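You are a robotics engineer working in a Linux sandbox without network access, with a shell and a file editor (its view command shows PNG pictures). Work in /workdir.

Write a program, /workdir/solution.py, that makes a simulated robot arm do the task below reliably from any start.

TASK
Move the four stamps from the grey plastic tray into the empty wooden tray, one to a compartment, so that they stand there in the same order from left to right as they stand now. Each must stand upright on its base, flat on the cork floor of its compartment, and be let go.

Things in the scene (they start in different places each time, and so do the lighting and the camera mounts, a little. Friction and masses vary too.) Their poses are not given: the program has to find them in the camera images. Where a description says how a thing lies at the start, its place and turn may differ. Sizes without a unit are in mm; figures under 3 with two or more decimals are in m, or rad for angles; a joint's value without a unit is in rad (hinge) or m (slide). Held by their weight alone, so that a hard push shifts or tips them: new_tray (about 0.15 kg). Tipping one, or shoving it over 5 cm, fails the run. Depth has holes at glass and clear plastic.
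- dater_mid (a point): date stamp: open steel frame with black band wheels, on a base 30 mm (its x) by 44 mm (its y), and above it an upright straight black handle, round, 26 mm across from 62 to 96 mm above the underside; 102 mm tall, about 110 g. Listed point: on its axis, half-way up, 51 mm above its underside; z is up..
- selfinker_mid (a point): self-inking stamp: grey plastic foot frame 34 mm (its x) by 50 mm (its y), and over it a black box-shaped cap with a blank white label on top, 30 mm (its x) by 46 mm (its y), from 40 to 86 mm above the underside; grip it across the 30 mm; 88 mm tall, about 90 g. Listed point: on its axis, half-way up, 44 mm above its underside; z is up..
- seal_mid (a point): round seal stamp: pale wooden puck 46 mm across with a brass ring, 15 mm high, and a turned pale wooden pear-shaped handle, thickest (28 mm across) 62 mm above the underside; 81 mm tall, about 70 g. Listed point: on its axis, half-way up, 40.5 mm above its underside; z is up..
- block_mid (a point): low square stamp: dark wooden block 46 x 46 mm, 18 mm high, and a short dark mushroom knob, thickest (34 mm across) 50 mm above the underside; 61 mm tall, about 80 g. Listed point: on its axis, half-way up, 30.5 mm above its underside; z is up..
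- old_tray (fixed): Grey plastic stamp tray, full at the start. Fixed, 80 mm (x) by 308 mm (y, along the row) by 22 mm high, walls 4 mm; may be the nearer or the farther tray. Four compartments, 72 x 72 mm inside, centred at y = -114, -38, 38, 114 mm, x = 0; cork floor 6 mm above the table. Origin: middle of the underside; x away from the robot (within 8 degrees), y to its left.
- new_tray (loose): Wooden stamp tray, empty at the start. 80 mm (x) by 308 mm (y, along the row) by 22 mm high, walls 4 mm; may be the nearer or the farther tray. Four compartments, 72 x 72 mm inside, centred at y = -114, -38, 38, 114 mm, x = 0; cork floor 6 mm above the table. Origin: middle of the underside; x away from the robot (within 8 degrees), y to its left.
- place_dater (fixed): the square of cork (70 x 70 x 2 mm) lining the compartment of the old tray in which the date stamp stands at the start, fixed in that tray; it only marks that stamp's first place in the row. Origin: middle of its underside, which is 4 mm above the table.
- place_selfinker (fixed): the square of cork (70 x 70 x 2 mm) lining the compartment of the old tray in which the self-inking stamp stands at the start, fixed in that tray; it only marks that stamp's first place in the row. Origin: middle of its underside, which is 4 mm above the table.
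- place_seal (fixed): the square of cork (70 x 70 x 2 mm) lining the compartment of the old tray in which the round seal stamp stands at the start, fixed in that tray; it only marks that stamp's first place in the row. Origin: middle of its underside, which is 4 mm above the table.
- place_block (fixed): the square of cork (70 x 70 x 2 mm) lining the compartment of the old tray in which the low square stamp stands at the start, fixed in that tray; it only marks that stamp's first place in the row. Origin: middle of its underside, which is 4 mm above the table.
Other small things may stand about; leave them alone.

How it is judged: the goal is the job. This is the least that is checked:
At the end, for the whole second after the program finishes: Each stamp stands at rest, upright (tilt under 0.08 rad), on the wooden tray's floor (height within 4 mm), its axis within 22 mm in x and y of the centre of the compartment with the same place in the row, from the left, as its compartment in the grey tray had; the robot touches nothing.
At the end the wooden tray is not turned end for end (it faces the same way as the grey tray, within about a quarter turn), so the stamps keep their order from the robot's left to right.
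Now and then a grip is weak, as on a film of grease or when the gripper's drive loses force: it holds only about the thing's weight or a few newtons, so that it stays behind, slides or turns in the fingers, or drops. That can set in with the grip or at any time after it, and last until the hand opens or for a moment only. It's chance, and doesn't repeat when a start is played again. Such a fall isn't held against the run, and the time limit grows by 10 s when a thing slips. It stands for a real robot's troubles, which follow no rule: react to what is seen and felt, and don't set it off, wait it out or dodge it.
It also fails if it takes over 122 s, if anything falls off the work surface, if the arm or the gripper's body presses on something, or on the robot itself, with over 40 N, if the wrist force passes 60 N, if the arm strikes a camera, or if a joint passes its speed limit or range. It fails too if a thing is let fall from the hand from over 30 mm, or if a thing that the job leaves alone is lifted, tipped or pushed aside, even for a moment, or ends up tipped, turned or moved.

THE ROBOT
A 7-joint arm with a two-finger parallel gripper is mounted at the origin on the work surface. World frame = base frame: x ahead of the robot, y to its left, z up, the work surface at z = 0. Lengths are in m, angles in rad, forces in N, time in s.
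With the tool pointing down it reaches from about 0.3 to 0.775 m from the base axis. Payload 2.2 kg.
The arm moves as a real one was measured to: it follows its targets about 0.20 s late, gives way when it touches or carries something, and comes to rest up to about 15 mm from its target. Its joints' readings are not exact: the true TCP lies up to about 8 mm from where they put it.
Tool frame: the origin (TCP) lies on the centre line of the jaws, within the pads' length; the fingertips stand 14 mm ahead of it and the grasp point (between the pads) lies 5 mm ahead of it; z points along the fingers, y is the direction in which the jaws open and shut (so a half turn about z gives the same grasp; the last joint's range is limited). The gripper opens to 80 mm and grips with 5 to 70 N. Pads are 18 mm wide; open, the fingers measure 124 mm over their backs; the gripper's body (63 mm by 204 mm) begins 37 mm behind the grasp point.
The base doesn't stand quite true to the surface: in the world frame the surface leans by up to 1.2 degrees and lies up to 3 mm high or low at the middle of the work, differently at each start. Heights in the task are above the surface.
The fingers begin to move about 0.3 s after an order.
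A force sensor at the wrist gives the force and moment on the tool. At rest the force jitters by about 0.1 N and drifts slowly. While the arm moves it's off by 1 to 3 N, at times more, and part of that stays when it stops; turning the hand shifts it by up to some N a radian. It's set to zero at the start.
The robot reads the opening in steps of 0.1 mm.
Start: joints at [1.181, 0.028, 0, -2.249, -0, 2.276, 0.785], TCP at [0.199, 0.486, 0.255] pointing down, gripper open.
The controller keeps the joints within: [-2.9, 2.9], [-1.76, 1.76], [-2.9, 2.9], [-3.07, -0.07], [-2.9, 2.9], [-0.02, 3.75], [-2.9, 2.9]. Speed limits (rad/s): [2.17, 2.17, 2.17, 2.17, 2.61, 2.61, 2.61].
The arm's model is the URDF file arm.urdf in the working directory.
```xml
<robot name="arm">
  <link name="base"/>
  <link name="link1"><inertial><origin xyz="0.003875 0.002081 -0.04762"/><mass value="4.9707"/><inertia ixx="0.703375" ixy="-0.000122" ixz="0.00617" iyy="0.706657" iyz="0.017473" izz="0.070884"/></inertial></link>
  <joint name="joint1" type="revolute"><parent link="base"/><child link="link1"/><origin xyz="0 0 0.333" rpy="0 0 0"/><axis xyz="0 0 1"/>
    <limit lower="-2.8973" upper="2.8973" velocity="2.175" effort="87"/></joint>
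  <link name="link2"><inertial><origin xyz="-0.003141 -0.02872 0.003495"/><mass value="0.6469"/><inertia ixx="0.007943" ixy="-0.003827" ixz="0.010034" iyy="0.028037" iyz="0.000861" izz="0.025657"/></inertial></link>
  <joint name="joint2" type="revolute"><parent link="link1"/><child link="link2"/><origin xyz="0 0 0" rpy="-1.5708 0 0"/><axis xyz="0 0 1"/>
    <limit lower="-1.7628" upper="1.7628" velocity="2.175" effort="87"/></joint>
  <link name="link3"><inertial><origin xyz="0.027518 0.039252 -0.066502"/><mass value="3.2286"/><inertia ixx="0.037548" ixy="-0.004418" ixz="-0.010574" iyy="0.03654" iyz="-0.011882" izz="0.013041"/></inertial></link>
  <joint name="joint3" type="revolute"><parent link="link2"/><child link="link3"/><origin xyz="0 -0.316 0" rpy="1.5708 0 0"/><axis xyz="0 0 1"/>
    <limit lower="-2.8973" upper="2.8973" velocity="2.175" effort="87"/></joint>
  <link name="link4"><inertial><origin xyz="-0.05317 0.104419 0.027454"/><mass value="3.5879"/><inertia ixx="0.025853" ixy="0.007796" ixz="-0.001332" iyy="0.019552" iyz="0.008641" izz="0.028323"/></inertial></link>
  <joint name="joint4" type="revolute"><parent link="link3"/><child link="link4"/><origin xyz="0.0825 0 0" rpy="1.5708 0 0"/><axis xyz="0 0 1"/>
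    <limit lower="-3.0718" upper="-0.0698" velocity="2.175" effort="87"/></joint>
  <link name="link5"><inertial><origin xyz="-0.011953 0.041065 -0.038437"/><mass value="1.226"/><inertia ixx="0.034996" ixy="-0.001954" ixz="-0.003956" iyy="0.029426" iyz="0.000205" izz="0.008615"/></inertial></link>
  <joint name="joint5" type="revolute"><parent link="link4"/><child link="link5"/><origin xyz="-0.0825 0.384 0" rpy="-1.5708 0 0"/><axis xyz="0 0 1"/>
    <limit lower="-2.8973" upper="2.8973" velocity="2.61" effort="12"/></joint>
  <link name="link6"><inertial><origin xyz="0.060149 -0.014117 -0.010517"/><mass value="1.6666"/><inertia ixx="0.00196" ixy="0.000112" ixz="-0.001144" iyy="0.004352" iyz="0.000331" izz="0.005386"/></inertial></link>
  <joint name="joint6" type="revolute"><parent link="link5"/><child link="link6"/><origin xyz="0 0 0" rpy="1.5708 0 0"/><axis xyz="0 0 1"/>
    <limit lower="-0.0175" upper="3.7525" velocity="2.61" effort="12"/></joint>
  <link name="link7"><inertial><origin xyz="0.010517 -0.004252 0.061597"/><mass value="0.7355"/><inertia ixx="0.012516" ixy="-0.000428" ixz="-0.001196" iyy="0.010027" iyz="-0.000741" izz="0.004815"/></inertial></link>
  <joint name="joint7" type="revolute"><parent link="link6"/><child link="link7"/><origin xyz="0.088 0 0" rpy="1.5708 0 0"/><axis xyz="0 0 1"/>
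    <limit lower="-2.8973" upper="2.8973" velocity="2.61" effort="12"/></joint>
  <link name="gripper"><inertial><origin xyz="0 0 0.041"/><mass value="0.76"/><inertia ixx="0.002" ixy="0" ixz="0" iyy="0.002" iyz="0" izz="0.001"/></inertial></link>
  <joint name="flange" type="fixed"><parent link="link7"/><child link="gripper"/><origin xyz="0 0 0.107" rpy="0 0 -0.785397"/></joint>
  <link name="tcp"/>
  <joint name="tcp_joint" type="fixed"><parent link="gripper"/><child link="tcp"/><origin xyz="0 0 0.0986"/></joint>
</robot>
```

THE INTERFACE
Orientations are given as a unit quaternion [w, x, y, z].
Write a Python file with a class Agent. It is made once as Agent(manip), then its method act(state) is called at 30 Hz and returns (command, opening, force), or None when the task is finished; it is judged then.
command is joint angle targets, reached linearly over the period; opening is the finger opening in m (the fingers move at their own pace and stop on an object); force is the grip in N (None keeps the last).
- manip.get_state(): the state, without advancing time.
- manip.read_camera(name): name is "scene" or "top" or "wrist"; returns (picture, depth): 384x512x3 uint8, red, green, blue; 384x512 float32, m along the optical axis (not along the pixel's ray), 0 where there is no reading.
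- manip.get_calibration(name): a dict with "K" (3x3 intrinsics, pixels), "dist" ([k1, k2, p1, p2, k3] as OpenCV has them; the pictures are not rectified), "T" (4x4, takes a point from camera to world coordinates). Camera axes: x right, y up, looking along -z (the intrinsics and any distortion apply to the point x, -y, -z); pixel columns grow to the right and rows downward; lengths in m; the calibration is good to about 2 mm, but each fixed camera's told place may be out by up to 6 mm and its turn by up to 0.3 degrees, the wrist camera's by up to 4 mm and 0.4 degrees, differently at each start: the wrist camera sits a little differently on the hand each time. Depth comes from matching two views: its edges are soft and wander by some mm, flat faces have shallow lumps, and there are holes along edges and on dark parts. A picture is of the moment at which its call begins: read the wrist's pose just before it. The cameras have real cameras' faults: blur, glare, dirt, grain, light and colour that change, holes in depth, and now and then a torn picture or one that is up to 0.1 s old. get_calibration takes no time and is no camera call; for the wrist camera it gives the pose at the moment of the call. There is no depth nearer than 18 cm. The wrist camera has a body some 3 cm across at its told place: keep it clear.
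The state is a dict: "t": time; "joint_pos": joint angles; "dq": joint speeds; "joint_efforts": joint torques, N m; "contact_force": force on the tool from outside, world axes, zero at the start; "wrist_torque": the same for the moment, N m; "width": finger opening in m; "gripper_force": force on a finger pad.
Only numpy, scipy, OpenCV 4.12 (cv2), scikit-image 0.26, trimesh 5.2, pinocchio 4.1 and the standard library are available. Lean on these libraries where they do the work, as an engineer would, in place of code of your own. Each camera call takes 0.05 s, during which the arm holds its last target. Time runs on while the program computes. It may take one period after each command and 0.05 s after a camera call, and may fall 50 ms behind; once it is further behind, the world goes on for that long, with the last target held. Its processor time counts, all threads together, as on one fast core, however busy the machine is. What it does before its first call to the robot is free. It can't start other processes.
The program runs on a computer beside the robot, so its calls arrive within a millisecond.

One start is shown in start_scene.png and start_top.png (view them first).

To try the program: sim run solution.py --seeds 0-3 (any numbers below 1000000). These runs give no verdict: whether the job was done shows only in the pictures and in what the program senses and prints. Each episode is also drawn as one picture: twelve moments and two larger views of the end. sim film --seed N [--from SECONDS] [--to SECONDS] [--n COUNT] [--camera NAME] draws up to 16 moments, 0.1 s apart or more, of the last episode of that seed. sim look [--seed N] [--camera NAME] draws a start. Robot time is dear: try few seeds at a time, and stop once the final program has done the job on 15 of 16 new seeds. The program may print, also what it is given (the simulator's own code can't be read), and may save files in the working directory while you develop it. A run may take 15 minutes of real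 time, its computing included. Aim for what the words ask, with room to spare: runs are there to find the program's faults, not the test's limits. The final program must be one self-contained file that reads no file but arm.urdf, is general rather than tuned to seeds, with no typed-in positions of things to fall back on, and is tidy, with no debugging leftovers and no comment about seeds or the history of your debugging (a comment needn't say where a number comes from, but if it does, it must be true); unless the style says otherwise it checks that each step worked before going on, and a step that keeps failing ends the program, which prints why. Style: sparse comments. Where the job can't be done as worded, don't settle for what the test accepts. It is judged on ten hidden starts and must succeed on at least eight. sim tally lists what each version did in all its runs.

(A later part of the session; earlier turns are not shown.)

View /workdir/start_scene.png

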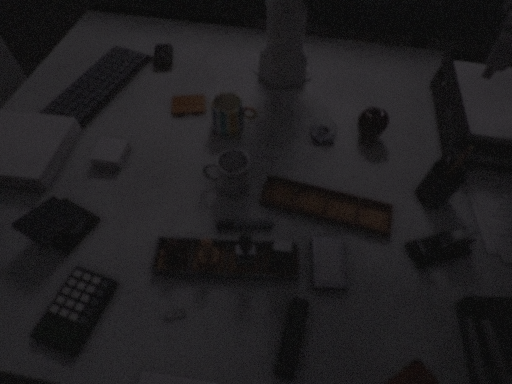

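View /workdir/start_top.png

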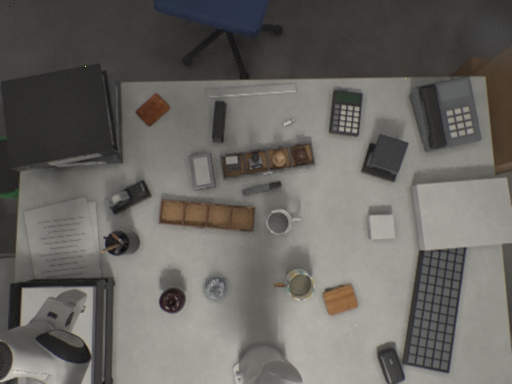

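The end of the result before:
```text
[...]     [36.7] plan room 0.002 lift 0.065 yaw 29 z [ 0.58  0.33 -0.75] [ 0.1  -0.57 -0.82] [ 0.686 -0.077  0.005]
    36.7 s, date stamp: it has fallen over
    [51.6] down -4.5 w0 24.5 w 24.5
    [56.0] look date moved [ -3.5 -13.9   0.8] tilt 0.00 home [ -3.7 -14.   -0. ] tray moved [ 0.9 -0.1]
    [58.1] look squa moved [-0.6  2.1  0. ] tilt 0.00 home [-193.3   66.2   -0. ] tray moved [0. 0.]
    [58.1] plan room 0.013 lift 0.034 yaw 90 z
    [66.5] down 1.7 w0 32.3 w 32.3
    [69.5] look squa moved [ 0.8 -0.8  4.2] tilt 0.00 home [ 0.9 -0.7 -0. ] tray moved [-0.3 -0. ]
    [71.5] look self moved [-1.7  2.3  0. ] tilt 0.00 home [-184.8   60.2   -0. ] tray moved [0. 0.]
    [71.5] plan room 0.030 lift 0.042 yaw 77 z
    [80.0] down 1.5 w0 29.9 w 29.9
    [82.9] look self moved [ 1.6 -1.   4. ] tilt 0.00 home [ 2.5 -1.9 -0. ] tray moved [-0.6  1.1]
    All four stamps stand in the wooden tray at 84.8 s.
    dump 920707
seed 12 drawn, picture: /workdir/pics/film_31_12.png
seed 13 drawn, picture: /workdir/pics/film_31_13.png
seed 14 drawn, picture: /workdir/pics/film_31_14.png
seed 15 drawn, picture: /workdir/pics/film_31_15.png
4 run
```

```bash
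cd /workdir; md5sum solution.py; sim run solution.py --seeds 100-107
```

```text
4b8e329fbee165dee9774c048be1364e  solution.py
seed 100: ran (65.38 s, 0.25 s of it while the program computed)
  peaks (forces smoothed over 0.04 s; joint_speed as a share of its limit): {'wrist_N': 5.3, 'joint_speed': 0.68}
  printed:
    All four stamps stand in the wooden tray at 64.1 s.
seed 101: ran (71.54 s, 0.29 s of it while the program computed)
  peaks (forces smoothed over 0.04 s; joint_speed as a share of its limit): {'wrist_N': 5.93, 'joint_speed': 0.68}
  printed:
    28.3 s, seal stamp: the grip was weak, so it was put back
    All four stamps stand in the wooden tray at 70.2 s.
seed 102: ran (72.61 s, 0.34 s of it while the program computed)
  peaks (forces smoothed over 0.04 s; joint_speed as a share of its limit): {'wrist_N': 5.74, 'joint_speed': 0.69}
  printed:
    42.5 s, square stamp: the grip was weak, so it was put back
    All four stamps stand in the wooden tray at 71.3 s.
seed 103: ran (64.9 s, 0.22 s of it while the program computed)
  peaks (forces smoothed over 0.04 s; joint_speed as a share of its limit): {'wrist_N': 4.69, 'joint_speed': 0.68}
  printed:
    42.5 s, square stamp: it shifted in the fingers
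    All four stamps stand in the wooden tray at 63.6 s.
seed 104: ran (73.18 s, 0.23 s of it while the program computed)
  peaks (forces smoothed over 0.04 s; joint_speed as a share of its limit): {'wrist_N': 6.27, 'joint_speed': 0.68}
  printed:
    15.9 s, square stamp: the grip was weak, so it was put back
    All four stamps stand in the wooden tray at 71.9 s.
seed 105: ran (66.23 s, 0.36 s of it while the program computed)
  peaks (forces smoothed over 0.04 s; joint_speed as a share of its limit): {'wrist_N': 4.72, 'joint_speed': 0.69}
  printed:
    All four stamps stand in the wooden tray at 64.9 s.
seed 106: ran (62.45 s, 0.42 s of it while the program computed)
  peaks (forces smoothed over 0.04 s; joint_speed as a share of its limit): {'wrist_N': 5.82, 'joint_speed': 0.69}
  printed:
    All four stamps stand in the wooden tray at 61.1 s.
seed 107: ran (63.56 s, 0.39 s of it while the program computed)
  peaks (forces smoothed over 0.04 s; joint_speed as a share of its limit): {'wrist_N': 4.8, 'joint_speed': 0.69}
  printed:
    All four stamps stand in the wooden tray at 62.3 s.
seed 100 drawn, picture: /workdir/pics/film_39_100.png
seed 101 drawn, picture: /workdir/pics/film_39_101.png
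seed 102 drawn, picture: /workdir/pics/film_39_102.png
seed 103 drawn, picture: /workdir/pics/film_39_103.png
seed 104 drawn, picture: /workdir/pics/film_39_104.png
seed 105 drawn, picture: /workdir/pics/film_39_105.png
seed 106 drawn, picture: /workdir/pics/film_39_106.png
seed 107 drawn, picture: /workdir/pics/film_39_107.png
8 run
```

```bash
cd /workdir; sim run solution.py --seeds 108-115 | grep -v drawn; cat > dev/ends.py <<'E'
import cv2,glob,numpy as np,sys
def tile(s):
    im=cv2.imread(sorted(glob.glob(f'pics/film_*_{s}.png'))[-1]); 
    t=np.hstack([cv2.resize(im[50:185,40:240],(444,300),interpolation=cv2.INTER_CUBIC)[::-1,::-1],im[715:1015,30:570]]); t=np.ascontiguousarray(t); cv2.putText(t,str(s),(5,25),0,.8,(0,255,255),2); return t
for name,a in (('m.png',100),('n.png',108)):
    T=[tile(s) for s in range(a,a+8)]; cv2.imwrite(name,np.vstack([np.hstack(T[i:i+2]) for i in range(0,8,2)]))
E
python dev/ends.py
```

View /workdir/m.png

View /workdir/n.png

```text
seed 108: ran (62.98 s, 0.32 s of it while the program computed)
  peaks (forces smoothed over 0.04 s; joint_speed as a share of its limit): {'wrist_N': 4.9, 'joint_speed': 0.68}
  printed:
    All four stamps stand in the wooden tray at 61.7 s.
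seed 109: ran (65.25 s, 0.3 s of it while the program computed)
  peaks (forces smoothed over 0.04 s; joint_speed as a share of its limit): {'wrist_N': 5.54, 'joint_speed': 0.68}
  printed:
    All four stamps stand in the wooden tray at 64.0 s.
seed 110: ran (69.37 s, 0.43 s of it while the program computed)
  peaks (forces smoothed over 0.04 s; joint_speed as a share of its limit): {'wrist_N': 4.99, 'joint_speed': 0.69}
  printed:
    52.1 s, square stamp: it slipped from the fingers
    All four stamps stand in the wooden tray at 68.1 s.
seed 111: ran (69.05 s, 0.33 s of it while the program computed)
  peaks (forces smoothed over 0.04 s; joint_speed as a share of its limit): {'wrist_N': 5.28, 'joint_speed': 0.69}
  printed:
    51.8 s, self-inking stamp: the grip was weak, so it was put back
    All four stamps stand in the wooden tray at 67.8 s.
seed 112: ran (62.51 s, 0.34 s of it while the program computed)
  peaks (forces smoothed over 0.04 s; joint_speed as a share of its limit): {'wrist_N': 5.28, 'joint_speed': 0.68}
  printed:
    All four stamps stand in the wooden tray at 61.2 s.
seed 113: ran (61.41 s, 0.38 s of it while the program computed)
  peaks (forces smoothed over 0.04 s; joint_speed as a share of its limit): {'wrist_N': 4.96, 'joint_speed': 0.7}
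  printed:
    17.2 s, self-inking stamp: it shifted in the fingers
    All four stamps stand in the wooden tray at 60.0 s.
seed 114: ran (64.44 s, 0.31 s of it while the program computed)
  peaks (forces smoothed over 0.04 s; joint_speed as a share of its limit): {'wrist_N': 5.26, 'joint_speed': 0.69}
  printed:
    All four stamps stand in the wooden tray at 63.1 s.
seed 115: ran (71.55 s, 0.32 s of it while the program computed)
  peaks (forces smoothed over 0.04 s; joint_speed as a share of its limit): {'wrist_N': 5.8, 'joint_speed': 0.69}
  printed:
    15.6 s, square stamp: the grip was weak, so it was put back
    All four stamps stand in the wooden tray at 70.2 s.
8 run
```

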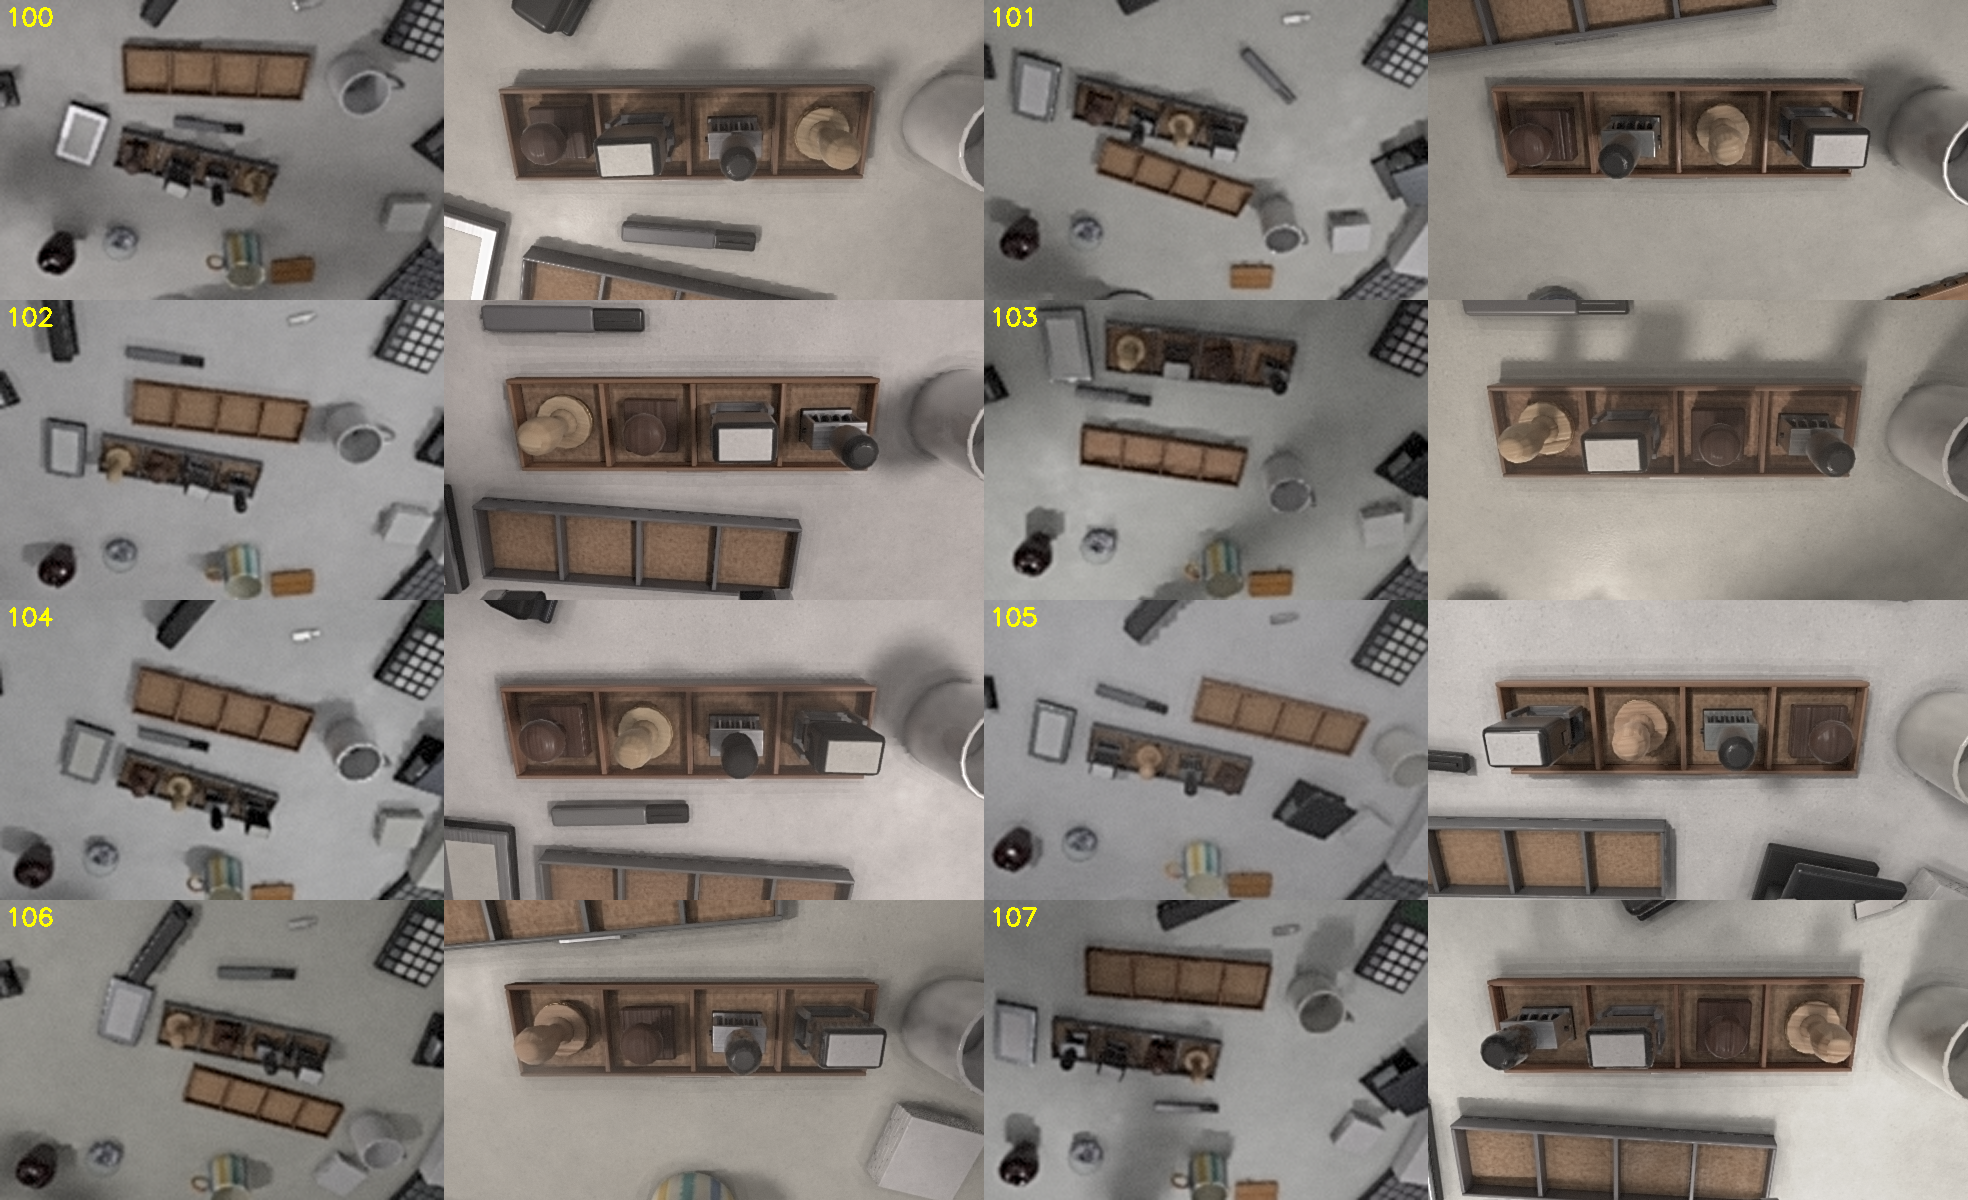

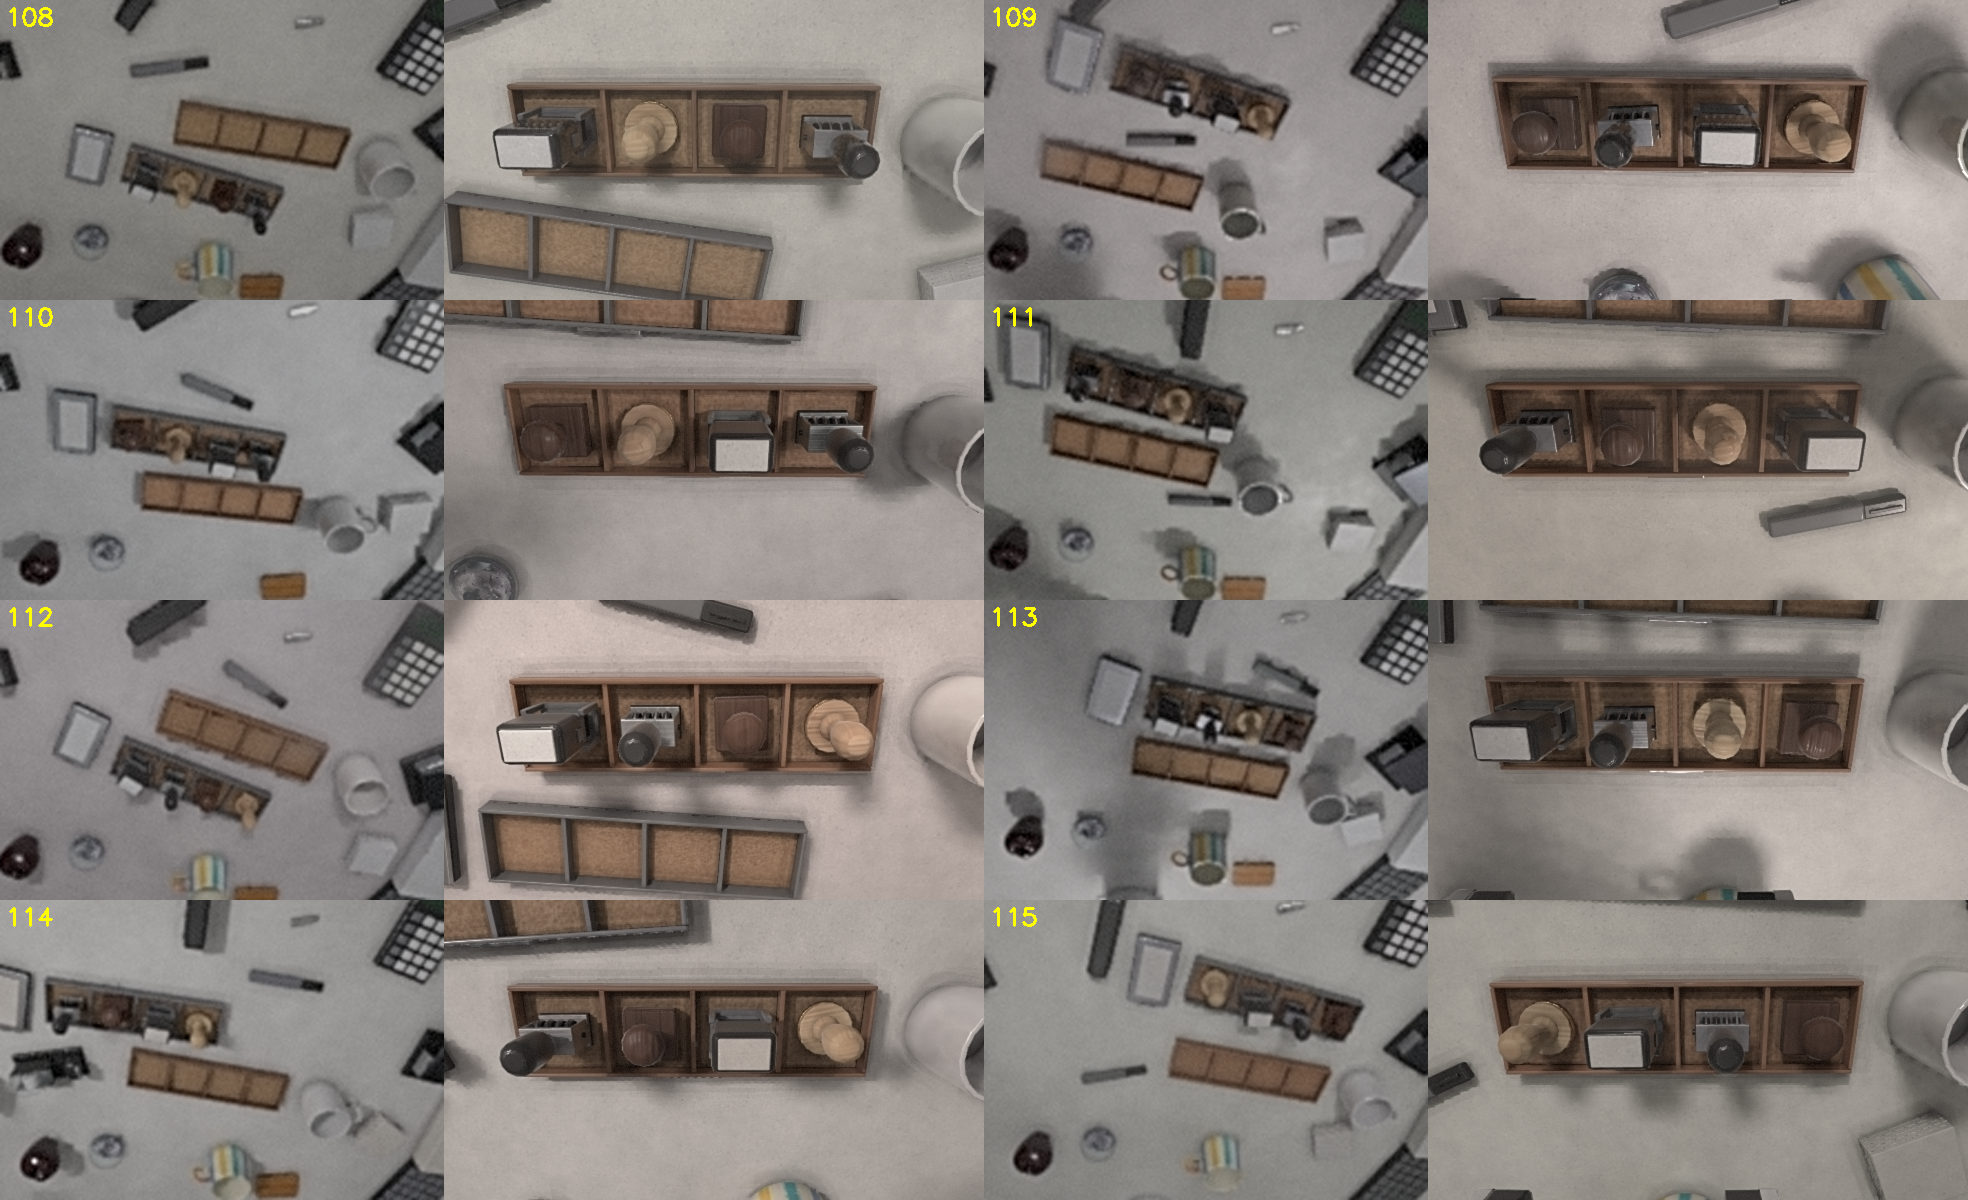

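```bash
cd /workdir; md5sum solution.py; grep -nE "debug|seed|open\(|pickle|#" solution.py; sim tally; sim film --seed 110 --from 50.5 --to 54 --n 8 --camera wrist; cp $(ls -t pics/part_*_110.png | head -1) m.png; rm -f a.txt b.txt n.png
```

View /workdir/m.png

```text
4b8e329fbee165dee9774c048be1364e  solution.py
25:PAD = 0.005  # from the TCP to the grasp point
33:# Height maps cover the arm's reach ahead of the base.
45:# ---------------------------------------------------------------- geometry
122:# ---------------------------------------------------------------- stamps and trays
230:# ---------------------------------------------------------------- depth
385:# ---------------------------------------------------------------- arm
496:# ---------------------------------------------------------------- the job
550:    # ---- motion
613:    # ---- seeing
873:    # ---- planning
894:        # A slanted hand sweeps low and wide, so holes in the depth, which may be glass, are kept clear too.
905:        # Of the poses that the stamp's symmetry makes alike, take the one nearest to the tray's.
1062:    # ---- handling
version 1, dev/cap.py: 1 runs, on seeds 0; peak wrist force 1 N, highest fall 0 mm, largest shift of a thing to be left alone 0 mm
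version 2, dev/cap2.py: 8 runs, on seeds 1-8; peak wrist force 0 N, highest fall 0 mm, largest shift of a thing to be left alone 0 mm
version 3, dev/test.py: 2 runs, on seeds 0-1; peak wrist force 9 N, highest fall 0 mm, largest shift of a thing to be left alone 0 mm
version 4, dev/test.py: 6 runs, on seeds 2-7; peak wrist force 9 N, highest fall 0 mm, largest shift of a thing to be left alone 0 mm
version 5, dev/test.py: 2 runs, on seeds 5-6; peak wrist force 6 N, highest fall 0 mm, largest shift of a thing to be left alone 0 mm
version 6, dev/test.py: 4 runs, on seeds 8-11; peak wrist force 6 N, highest fall 37 mm, largest shift of a thing to be left alone 32 mm
version 7, dev/test.py: 4 runs, on seeds 11-14; peak wrist force 6 N, highest fall 25 mm, largest shift of a thing to be left alone 32 mm
version 8, dev/test.py: 4 runs, on seeds 12-15; peak wrist force 7 N, highest fall 25 mm, largest shift of a thing to be left alone 16 mm
version 9, solution.py as it stands: 16 runs, on seeds 100-115; peak wrist force 6 N, highest fall 0 mm, largest shift of a thing to be left alone 0 mm
picture: /workdir/pics/part_2_110.png
```

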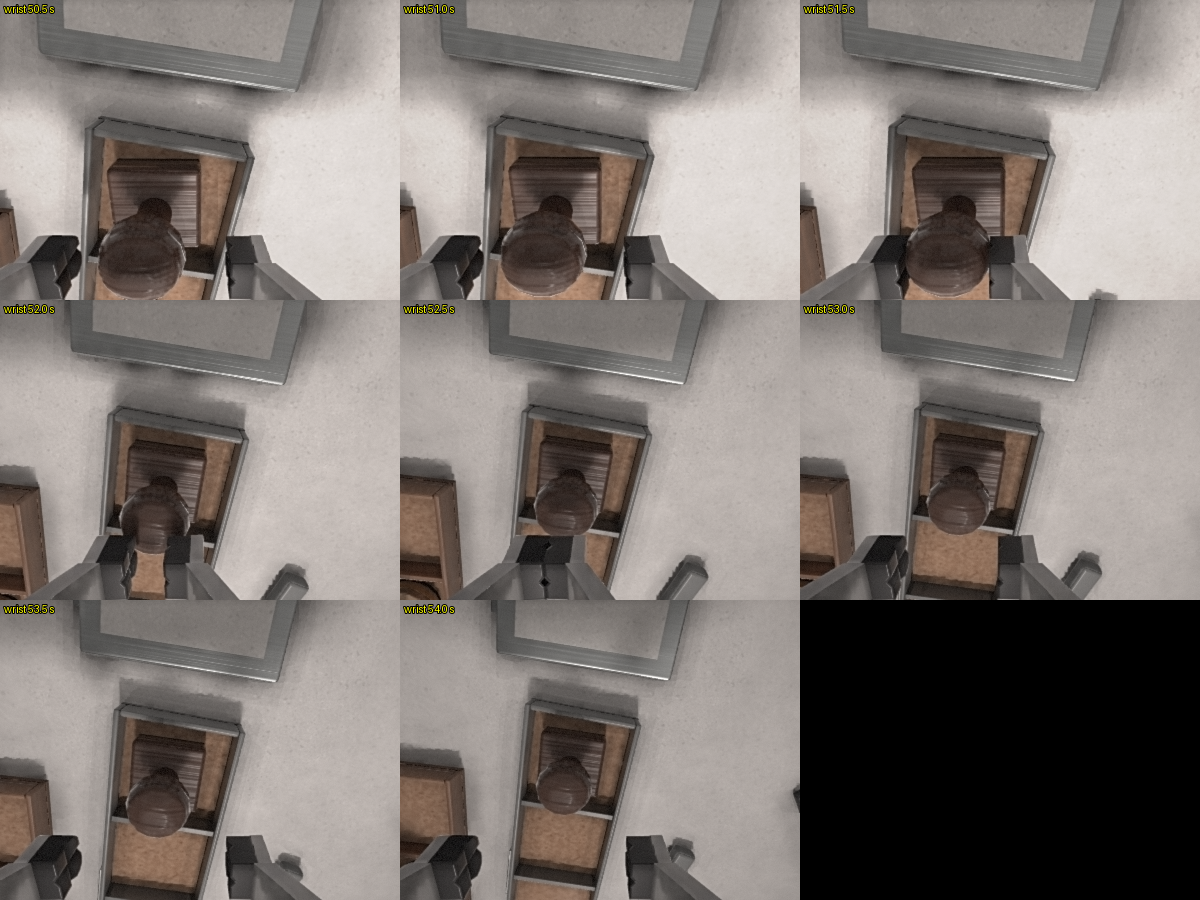

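```bash
cd /workdir; python - <<'E'
import cv2,numpy as np
R=[]
for s in (12,13,14,15):
    im=cv2.imread(f'pics/film_31_{s}.png'); F=[im[225*(k//4):225*(k//4)+225,300*(k%4):300*(k%4)+300] for k in (0,3,5,11)]
    R.append(np.hstack([cv2.resize(f[50:190,50:250],None,fx=2.3,fy=2.3,interpolation=cv2.INTER_CUBIC) for f in F]))
cv2.imwrite('m.png',np.vstack(R))
E
```

View /workdir/m.png

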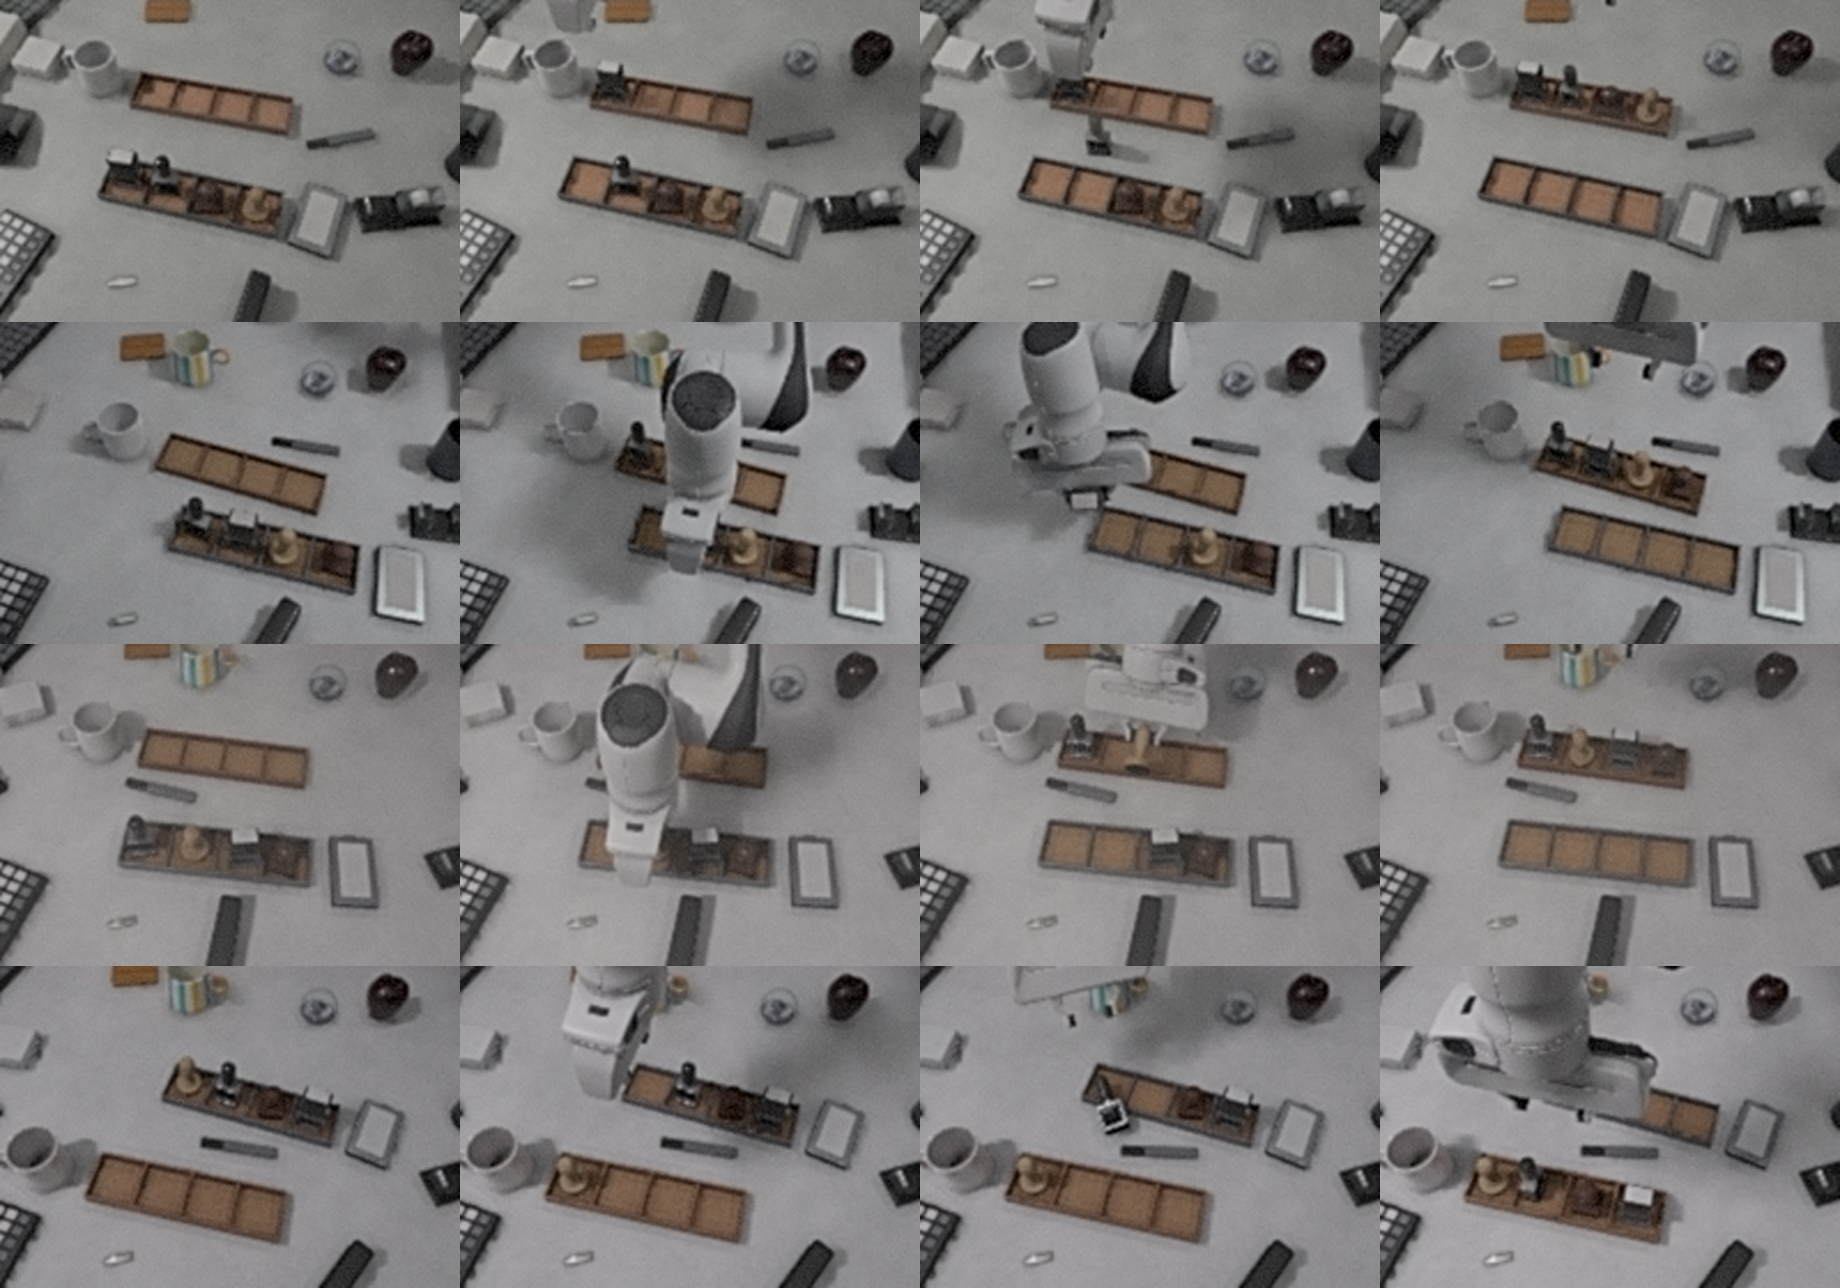

